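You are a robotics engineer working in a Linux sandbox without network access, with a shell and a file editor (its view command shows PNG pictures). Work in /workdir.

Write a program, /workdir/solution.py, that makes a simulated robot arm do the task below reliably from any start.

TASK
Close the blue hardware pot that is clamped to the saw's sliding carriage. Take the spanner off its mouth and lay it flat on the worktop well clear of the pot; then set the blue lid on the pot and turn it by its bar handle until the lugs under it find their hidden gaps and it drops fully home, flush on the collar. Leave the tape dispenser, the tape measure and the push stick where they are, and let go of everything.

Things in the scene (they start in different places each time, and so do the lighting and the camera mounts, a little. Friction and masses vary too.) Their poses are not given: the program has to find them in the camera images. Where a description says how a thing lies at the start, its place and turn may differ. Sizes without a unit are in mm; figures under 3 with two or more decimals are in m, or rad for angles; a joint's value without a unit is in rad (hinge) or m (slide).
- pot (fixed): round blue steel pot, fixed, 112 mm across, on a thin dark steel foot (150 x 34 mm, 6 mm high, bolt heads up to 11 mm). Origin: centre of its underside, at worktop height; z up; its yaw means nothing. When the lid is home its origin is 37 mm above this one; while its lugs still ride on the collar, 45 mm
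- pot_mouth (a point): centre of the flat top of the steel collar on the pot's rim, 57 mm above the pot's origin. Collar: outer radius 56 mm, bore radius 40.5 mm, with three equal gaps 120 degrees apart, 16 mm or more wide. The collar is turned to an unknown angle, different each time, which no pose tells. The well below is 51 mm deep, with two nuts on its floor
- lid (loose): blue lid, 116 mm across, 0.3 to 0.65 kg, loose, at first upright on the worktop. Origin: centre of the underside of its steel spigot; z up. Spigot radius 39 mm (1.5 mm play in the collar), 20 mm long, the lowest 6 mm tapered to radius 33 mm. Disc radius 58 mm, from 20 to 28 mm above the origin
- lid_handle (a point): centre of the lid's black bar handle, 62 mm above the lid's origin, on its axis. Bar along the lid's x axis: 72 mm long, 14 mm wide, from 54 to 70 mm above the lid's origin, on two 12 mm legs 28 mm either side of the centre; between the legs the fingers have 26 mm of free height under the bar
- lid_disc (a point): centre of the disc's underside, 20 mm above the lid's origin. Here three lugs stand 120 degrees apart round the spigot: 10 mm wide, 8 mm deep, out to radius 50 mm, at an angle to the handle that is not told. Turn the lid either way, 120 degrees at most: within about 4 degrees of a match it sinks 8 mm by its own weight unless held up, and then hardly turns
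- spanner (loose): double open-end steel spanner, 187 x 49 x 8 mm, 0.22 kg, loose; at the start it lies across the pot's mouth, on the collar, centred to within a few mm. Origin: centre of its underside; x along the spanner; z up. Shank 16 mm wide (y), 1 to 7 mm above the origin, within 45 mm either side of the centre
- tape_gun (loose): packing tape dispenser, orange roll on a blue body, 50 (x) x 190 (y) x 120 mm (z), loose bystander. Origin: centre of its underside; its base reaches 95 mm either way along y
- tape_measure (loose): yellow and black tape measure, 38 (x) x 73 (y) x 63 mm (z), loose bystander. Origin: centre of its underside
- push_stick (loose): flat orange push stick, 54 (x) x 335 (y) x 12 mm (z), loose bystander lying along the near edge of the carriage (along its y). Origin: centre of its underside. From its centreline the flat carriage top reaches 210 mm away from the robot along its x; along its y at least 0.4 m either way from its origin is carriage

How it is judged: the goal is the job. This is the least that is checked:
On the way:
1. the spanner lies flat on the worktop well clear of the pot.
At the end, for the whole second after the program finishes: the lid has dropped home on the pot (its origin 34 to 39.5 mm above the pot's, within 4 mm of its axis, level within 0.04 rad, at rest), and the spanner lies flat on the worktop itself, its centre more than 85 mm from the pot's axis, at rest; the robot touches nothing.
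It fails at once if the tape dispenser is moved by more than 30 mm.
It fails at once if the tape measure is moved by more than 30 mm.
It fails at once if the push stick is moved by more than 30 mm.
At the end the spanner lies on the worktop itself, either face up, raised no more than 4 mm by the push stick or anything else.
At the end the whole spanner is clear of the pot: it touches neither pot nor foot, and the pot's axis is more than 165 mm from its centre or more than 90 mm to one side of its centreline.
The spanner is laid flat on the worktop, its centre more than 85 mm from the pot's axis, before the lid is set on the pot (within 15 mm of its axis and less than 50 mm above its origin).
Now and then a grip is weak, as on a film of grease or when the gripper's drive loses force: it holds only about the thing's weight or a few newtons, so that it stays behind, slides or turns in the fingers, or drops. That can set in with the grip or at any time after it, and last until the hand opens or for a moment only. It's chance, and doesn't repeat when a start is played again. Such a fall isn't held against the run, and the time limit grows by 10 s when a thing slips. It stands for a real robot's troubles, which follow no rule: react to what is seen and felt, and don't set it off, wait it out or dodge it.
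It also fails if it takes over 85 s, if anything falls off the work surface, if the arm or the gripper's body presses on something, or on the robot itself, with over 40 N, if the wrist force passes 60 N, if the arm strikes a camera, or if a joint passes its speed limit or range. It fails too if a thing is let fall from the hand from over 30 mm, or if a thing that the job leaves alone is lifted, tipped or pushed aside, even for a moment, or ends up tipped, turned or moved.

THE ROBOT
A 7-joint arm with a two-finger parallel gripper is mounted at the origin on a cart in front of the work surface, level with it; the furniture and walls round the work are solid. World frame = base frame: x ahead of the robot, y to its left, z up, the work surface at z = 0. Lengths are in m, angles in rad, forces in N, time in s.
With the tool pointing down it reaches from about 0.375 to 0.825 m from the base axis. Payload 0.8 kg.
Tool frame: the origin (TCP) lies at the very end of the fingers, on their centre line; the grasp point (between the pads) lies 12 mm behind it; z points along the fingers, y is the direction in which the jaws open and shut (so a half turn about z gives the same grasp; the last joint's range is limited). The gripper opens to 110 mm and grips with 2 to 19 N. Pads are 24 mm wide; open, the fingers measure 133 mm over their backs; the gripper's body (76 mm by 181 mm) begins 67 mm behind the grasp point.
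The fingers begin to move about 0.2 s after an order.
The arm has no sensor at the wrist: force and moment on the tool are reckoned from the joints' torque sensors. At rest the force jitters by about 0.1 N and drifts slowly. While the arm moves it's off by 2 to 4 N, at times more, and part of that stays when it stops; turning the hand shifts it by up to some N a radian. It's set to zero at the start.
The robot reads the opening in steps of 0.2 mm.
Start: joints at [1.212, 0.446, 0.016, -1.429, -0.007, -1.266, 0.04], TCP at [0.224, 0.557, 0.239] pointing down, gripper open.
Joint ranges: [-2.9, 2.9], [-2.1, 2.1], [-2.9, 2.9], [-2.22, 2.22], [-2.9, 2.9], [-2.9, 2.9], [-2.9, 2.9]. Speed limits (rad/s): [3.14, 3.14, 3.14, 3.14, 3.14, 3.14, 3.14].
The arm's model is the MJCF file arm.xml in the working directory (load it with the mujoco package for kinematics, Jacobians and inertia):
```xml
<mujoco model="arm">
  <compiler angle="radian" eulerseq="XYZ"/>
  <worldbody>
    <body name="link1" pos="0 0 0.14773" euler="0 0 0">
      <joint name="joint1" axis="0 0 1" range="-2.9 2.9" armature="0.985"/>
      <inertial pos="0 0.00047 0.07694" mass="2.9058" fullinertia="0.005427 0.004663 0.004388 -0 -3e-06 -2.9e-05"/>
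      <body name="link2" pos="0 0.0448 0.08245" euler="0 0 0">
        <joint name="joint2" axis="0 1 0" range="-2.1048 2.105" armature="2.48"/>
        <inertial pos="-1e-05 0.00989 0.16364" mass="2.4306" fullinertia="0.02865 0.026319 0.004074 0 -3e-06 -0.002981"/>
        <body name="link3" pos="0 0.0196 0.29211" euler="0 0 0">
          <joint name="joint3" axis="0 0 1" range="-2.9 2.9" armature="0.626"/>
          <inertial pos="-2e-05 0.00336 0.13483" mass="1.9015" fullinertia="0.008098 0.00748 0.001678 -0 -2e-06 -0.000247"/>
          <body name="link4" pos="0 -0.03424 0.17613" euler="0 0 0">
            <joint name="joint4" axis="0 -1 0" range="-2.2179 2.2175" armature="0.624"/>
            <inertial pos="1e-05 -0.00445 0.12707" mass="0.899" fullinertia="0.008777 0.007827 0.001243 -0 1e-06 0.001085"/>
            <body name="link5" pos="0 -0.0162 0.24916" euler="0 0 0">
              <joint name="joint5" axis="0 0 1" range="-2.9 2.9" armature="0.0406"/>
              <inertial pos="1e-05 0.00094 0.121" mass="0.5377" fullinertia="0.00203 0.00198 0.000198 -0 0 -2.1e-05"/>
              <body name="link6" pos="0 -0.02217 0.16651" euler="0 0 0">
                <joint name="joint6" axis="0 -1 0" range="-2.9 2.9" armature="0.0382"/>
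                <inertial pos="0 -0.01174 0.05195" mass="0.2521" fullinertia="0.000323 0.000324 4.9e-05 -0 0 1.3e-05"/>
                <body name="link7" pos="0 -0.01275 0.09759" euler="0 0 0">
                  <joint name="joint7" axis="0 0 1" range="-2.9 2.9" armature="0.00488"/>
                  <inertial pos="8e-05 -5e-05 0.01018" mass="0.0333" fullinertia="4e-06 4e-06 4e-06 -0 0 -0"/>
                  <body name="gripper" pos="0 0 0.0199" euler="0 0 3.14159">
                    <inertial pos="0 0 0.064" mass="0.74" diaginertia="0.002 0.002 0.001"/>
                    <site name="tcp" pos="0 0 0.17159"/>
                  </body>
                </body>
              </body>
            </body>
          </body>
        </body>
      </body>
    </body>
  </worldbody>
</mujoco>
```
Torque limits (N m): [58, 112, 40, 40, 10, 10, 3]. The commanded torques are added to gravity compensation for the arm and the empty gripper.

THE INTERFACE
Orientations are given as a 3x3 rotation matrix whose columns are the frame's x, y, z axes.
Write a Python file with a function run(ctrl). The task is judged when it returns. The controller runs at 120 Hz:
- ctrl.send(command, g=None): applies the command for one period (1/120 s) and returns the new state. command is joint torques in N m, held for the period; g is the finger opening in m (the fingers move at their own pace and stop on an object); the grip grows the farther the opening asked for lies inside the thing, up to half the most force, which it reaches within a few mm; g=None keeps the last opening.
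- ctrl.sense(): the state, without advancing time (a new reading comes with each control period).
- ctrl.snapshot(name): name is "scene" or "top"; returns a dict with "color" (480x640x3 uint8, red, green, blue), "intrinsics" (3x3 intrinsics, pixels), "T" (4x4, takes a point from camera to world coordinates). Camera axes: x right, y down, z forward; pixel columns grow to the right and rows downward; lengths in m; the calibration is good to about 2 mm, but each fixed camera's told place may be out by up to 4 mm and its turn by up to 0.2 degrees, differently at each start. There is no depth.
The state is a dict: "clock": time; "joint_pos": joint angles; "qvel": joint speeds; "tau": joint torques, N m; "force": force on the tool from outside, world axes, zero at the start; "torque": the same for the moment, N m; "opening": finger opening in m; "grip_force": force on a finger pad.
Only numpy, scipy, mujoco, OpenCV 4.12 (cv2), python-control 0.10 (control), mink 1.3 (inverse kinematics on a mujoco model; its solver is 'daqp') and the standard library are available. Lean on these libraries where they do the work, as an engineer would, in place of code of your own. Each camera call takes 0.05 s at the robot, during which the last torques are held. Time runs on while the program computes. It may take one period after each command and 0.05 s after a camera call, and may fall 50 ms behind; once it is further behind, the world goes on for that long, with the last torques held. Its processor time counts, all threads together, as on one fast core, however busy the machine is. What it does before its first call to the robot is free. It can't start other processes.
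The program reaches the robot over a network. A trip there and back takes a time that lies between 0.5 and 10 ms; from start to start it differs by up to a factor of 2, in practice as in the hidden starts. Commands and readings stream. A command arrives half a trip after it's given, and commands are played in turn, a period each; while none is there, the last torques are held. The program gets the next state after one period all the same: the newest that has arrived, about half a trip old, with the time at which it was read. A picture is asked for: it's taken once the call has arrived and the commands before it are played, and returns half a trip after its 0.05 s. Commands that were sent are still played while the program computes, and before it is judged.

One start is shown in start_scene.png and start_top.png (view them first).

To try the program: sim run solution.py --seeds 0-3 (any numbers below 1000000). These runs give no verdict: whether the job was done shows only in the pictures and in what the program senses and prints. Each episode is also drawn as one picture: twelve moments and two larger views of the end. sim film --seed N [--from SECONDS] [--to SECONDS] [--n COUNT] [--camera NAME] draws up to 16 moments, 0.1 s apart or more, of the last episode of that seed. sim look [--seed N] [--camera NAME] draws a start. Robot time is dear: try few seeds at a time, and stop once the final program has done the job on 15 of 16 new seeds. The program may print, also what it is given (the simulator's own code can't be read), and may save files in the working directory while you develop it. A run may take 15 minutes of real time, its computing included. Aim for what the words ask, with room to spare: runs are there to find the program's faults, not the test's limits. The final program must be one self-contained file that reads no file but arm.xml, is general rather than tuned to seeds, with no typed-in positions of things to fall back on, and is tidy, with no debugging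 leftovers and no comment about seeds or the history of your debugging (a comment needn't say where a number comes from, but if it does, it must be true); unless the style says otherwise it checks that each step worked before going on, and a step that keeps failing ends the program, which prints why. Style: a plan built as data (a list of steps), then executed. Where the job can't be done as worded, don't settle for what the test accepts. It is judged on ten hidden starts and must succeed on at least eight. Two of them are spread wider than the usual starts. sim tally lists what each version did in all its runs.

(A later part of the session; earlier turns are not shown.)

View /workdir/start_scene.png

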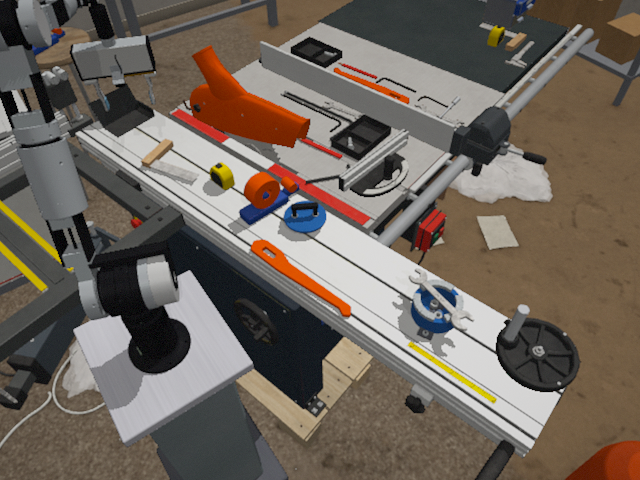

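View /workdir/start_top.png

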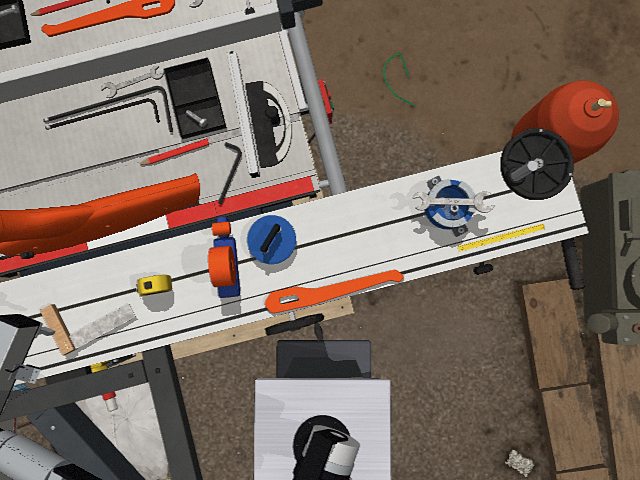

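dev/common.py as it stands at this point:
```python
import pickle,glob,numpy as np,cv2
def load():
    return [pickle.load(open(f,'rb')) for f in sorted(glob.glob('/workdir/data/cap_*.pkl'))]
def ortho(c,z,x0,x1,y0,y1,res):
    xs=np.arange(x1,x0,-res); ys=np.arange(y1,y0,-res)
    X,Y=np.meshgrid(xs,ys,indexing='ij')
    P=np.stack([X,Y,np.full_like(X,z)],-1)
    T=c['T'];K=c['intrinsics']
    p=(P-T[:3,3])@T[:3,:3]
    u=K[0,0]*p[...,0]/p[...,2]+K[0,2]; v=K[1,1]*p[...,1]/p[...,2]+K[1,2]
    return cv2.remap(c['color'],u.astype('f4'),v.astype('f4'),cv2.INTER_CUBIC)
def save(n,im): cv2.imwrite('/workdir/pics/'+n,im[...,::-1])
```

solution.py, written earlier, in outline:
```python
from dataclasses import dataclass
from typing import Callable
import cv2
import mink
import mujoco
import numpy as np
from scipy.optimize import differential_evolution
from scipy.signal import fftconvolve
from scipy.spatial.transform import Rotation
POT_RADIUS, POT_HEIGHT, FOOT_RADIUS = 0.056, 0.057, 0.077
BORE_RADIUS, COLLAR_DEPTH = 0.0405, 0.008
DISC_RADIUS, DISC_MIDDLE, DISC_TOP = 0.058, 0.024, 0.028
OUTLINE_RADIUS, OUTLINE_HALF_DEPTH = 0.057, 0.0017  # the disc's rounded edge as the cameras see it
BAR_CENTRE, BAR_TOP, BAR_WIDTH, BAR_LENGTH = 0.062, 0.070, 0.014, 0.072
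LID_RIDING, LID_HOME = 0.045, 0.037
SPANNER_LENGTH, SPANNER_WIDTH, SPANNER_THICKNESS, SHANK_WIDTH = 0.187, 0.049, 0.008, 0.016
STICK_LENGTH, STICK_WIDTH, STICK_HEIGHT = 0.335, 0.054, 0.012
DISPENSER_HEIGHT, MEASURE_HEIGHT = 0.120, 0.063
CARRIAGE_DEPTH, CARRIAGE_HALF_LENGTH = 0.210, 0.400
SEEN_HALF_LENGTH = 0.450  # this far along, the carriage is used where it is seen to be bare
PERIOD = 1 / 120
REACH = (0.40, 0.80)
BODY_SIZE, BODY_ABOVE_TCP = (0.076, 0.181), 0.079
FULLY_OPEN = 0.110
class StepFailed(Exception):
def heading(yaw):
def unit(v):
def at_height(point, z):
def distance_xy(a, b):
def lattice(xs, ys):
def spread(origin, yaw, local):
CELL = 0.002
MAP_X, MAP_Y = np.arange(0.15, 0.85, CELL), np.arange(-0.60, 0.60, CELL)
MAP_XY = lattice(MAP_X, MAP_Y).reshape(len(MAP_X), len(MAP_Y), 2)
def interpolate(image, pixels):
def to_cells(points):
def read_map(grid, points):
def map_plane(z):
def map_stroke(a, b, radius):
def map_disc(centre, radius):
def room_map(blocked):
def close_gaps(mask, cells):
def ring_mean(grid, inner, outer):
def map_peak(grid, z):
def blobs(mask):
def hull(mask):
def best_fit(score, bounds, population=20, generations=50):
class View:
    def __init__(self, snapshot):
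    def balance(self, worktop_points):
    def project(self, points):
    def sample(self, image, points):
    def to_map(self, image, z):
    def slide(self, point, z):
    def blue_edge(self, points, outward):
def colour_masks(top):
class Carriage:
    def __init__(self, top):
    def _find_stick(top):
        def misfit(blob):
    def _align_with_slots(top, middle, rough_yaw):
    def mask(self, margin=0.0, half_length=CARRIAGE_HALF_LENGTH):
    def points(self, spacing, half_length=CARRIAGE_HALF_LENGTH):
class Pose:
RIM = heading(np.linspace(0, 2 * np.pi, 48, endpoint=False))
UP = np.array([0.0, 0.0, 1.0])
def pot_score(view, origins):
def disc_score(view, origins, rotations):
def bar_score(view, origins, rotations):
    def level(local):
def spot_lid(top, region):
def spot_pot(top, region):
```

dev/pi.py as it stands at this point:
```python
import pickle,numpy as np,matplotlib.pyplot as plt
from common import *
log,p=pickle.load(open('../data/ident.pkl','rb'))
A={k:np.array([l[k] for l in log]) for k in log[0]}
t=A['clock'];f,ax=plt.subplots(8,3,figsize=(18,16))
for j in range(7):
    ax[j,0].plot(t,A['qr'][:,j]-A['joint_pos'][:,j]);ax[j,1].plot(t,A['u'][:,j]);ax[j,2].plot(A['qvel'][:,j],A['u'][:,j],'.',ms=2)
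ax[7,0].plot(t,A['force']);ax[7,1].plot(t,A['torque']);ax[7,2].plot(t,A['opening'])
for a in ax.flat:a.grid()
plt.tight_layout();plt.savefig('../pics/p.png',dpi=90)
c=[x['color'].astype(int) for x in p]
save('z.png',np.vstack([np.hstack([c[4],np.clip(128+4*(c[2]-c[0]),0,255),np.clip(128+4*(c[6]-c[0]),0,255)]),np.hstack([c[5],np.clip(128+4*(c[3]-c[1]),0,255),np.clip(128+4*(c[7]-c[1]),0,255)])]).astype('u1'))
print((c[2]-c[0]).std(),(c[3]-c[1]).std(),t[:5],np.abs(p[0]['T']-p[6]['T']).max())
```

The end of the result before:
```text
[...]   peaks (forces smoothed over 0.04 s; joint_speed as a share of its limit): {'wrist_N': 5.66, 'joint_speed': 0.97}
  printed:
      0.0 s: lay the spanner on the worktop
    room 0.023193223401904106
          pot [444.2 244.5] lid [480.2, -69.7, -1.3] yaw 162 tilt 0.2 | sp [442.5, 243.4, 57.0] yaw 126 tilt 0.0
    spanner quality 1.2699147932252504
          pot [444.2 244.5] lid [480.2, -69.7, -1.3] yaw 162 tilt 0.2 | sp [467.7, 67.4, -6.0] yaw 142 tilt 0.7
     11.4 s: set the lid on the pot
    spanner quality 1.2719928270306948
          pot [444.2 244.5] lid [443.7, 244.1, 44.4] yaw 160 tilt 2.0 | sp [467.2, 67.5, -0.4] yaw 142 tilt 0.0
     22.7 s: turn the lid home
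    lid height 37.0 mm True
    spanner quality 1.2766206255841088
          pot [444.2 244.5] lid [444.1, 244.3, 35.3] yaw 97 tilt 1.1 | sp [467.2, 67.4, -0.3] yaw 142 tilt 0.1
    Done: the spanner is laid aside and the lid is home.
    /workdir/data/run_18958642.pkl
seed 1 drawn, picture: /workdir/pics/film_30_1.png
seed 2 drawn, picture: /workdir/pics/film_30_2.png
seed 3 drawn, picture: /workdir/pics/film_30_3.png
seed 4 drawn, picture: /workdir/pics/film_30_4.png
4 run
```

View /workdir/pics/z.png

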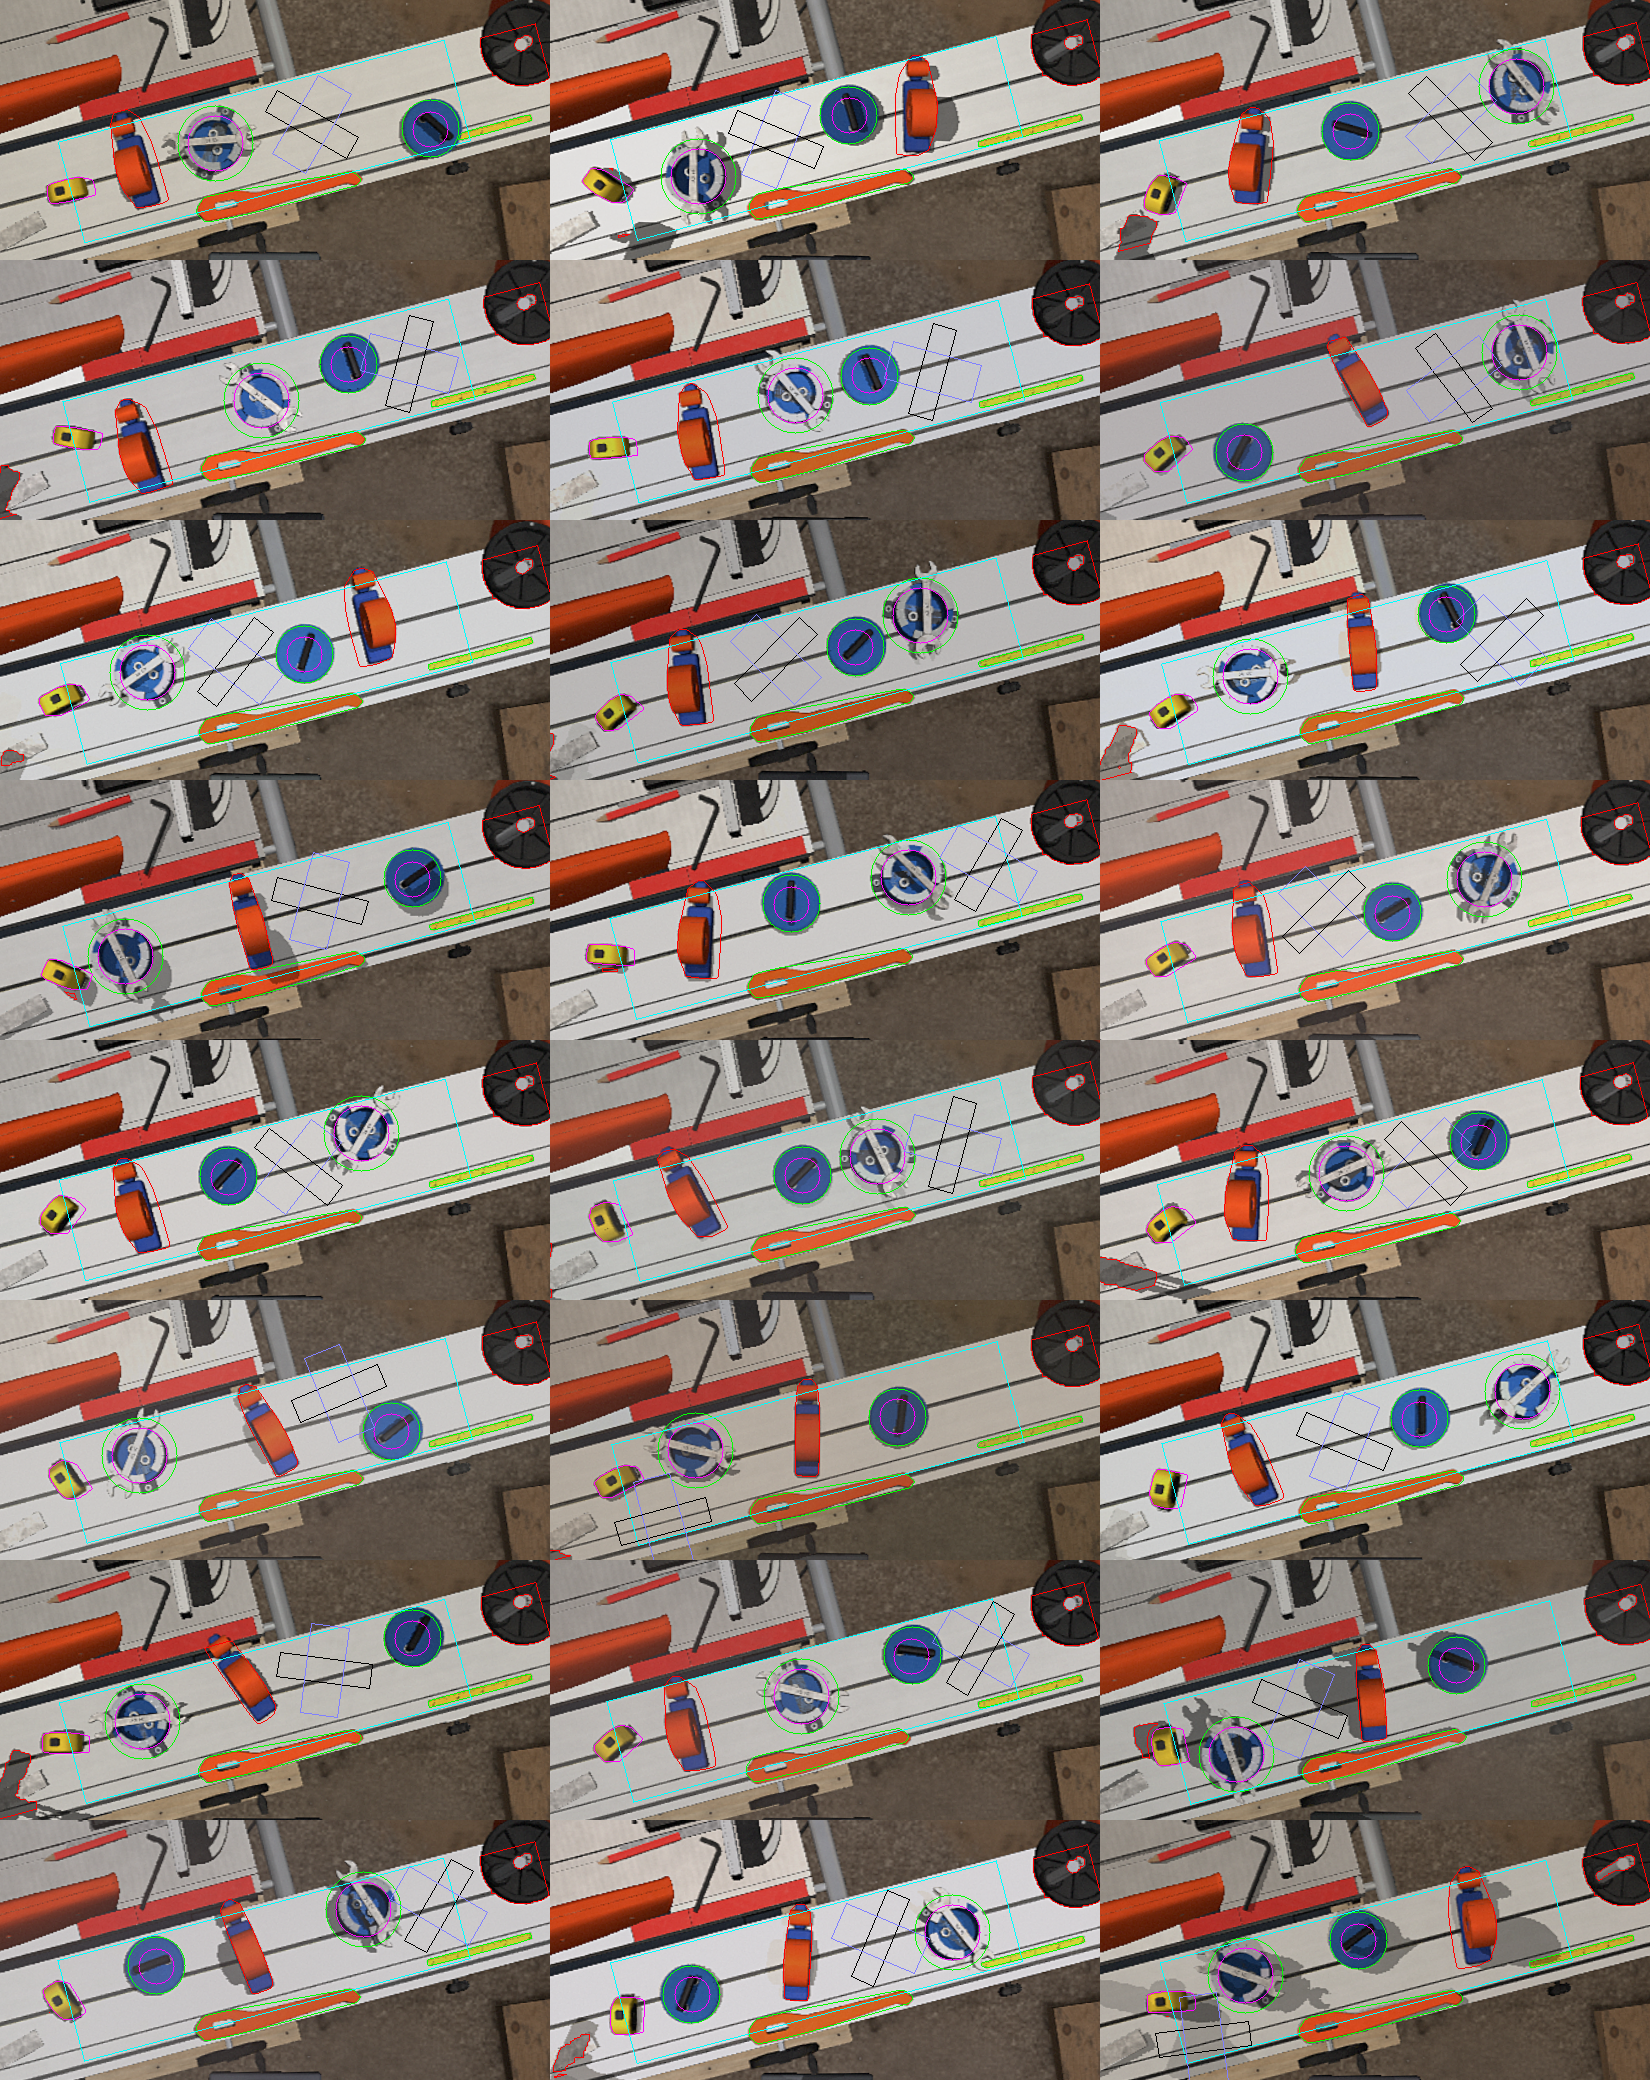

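```bash
cd /workdir/dev; cat > t5.py <<'E'
import pickle,sys,glob,numpy as np,matplotlib.pyplot as plt
_,ax=plt.subplots(4,7,figsize=(21,11));c=0
for f in sorted(glob.glob('../data/run_*')):
    log,sn=pickle.load(open(f,'rb'))
    A={k:np.array([l[k] for l in log]) for k in log[0]};t=A['clock']
    v=abs(A['qvel']);i=np.unravel_index(v.argmax(),v.shape);print(f,'vmax',v.max(0).round(2),t[i[0]],'q',abs(A['joint_pos']).max(0).round(2))
    on=np.where((A['grip_force'][1:]>8)&(A['grip_force'][:-1]<=8)&(abs(A['opening'][1:]-.0164)<.001))[0]
    for i in on:
        if c>=7:break
        s=slice(i-15,i+110)
        ax[0,c].plot(t[s],A['pos'][s,2]*1e3);ax[1,c].plot(t[s],A['grip_force'][s]);ax[2,c].plot(t[s],A['opening'][s]*1e3);ax[2,c].set_ylim(14,18);ax[3,c].plot(t[s],A['force'][s]);c+=1
plt.tight_layout();plt.savefig('../pics/p.png',dpi=85)
E
python t5.py; cat > t6.py <<'E'
import sys,time; sys.path.insert(0,'..')
from common import *
from solution import *
rows=[]
for f in sorted(glob.glob('../data/run_*'))[-5:]:
    log,sn=pickle.load(open(f,'rb'))
    S=Scene(sn[0]);S.update(sn[-1]);p=S.spanner;r=[]
    for snap,first in zip(sn[-1],S._first_views):
        v=View(snap);v.eye=first.eye;v.balance(S.carriage.points(.01));ev=steel_evidence(v,first,S._first_spanner)
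        P=spread(at_height(p.origin,.006),p.yaw,lattice(np.arange(-.05,.05,.0005),np.arange(-.115,.115,.0005))[:,::-1]).reshape(200,-1,3)
        for im in(v.sample(v.pixels,P),np.dstack([np.uint8(v.sample(ev,P)*255)]*3)):
            im=im.copy()
            for L,c in((SPANNER_FACE,(0,200,0)),(SPANNER_SURROUND,(255,0,0))):
                for x,y in L: cv2.circle(im,(int(230+x*2000),int(100+y*2000)),1,c,-1)
            r.append(im)
    rows.append(np.hstack(r))
save('z.png',np.vstack(rows))
E
python t6.py
```

View /workdir/pics/p.png

View /workdir/pics/z.png

```text
../data/run_18564764.pkl vmax [2.23 0.87 0.07 1.13 0.05 1.31 2.2 ] 9.35 q [1.22 0.71 0.02 1.95 0.01 1.27 1.75]
../data/run_18958642.pkl vmax [1.95 0.89 0.05 1.04 0.04 1.32 2.81] 23.8 q [1.22 0.53 0.02 2.01 0.01 1.27 1.79]
../data/run_18962401.pkl vmax [1.88 0.89 0.07 1.14 0.14 1.32 2.37] 22.275 q [1.22 0.54 0.02 2.   0.02 1.27 2.38]
../data/run_18971932.pkl vmax [2.06 0.74 0.07 1.05 0.12 1.1  1.36] 10.075 q [1.22 0.73 0.02 1.99 0.01 1.27 2.42]
../data/run_19005249.pkl vmax [2.23 0.83 0.05 1.02 0.13 1.25 2.32] 8.3417 q [1.22 0.62 0.02 2.03 0.01 1.27 2.08]
spanner quality 1.9059613323426963
spanner quality 1.2766206255841088
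spanner quality 1.736555958186151
spanner quality 1.7902228369233224
spanner quality 1.8112614946322418
```

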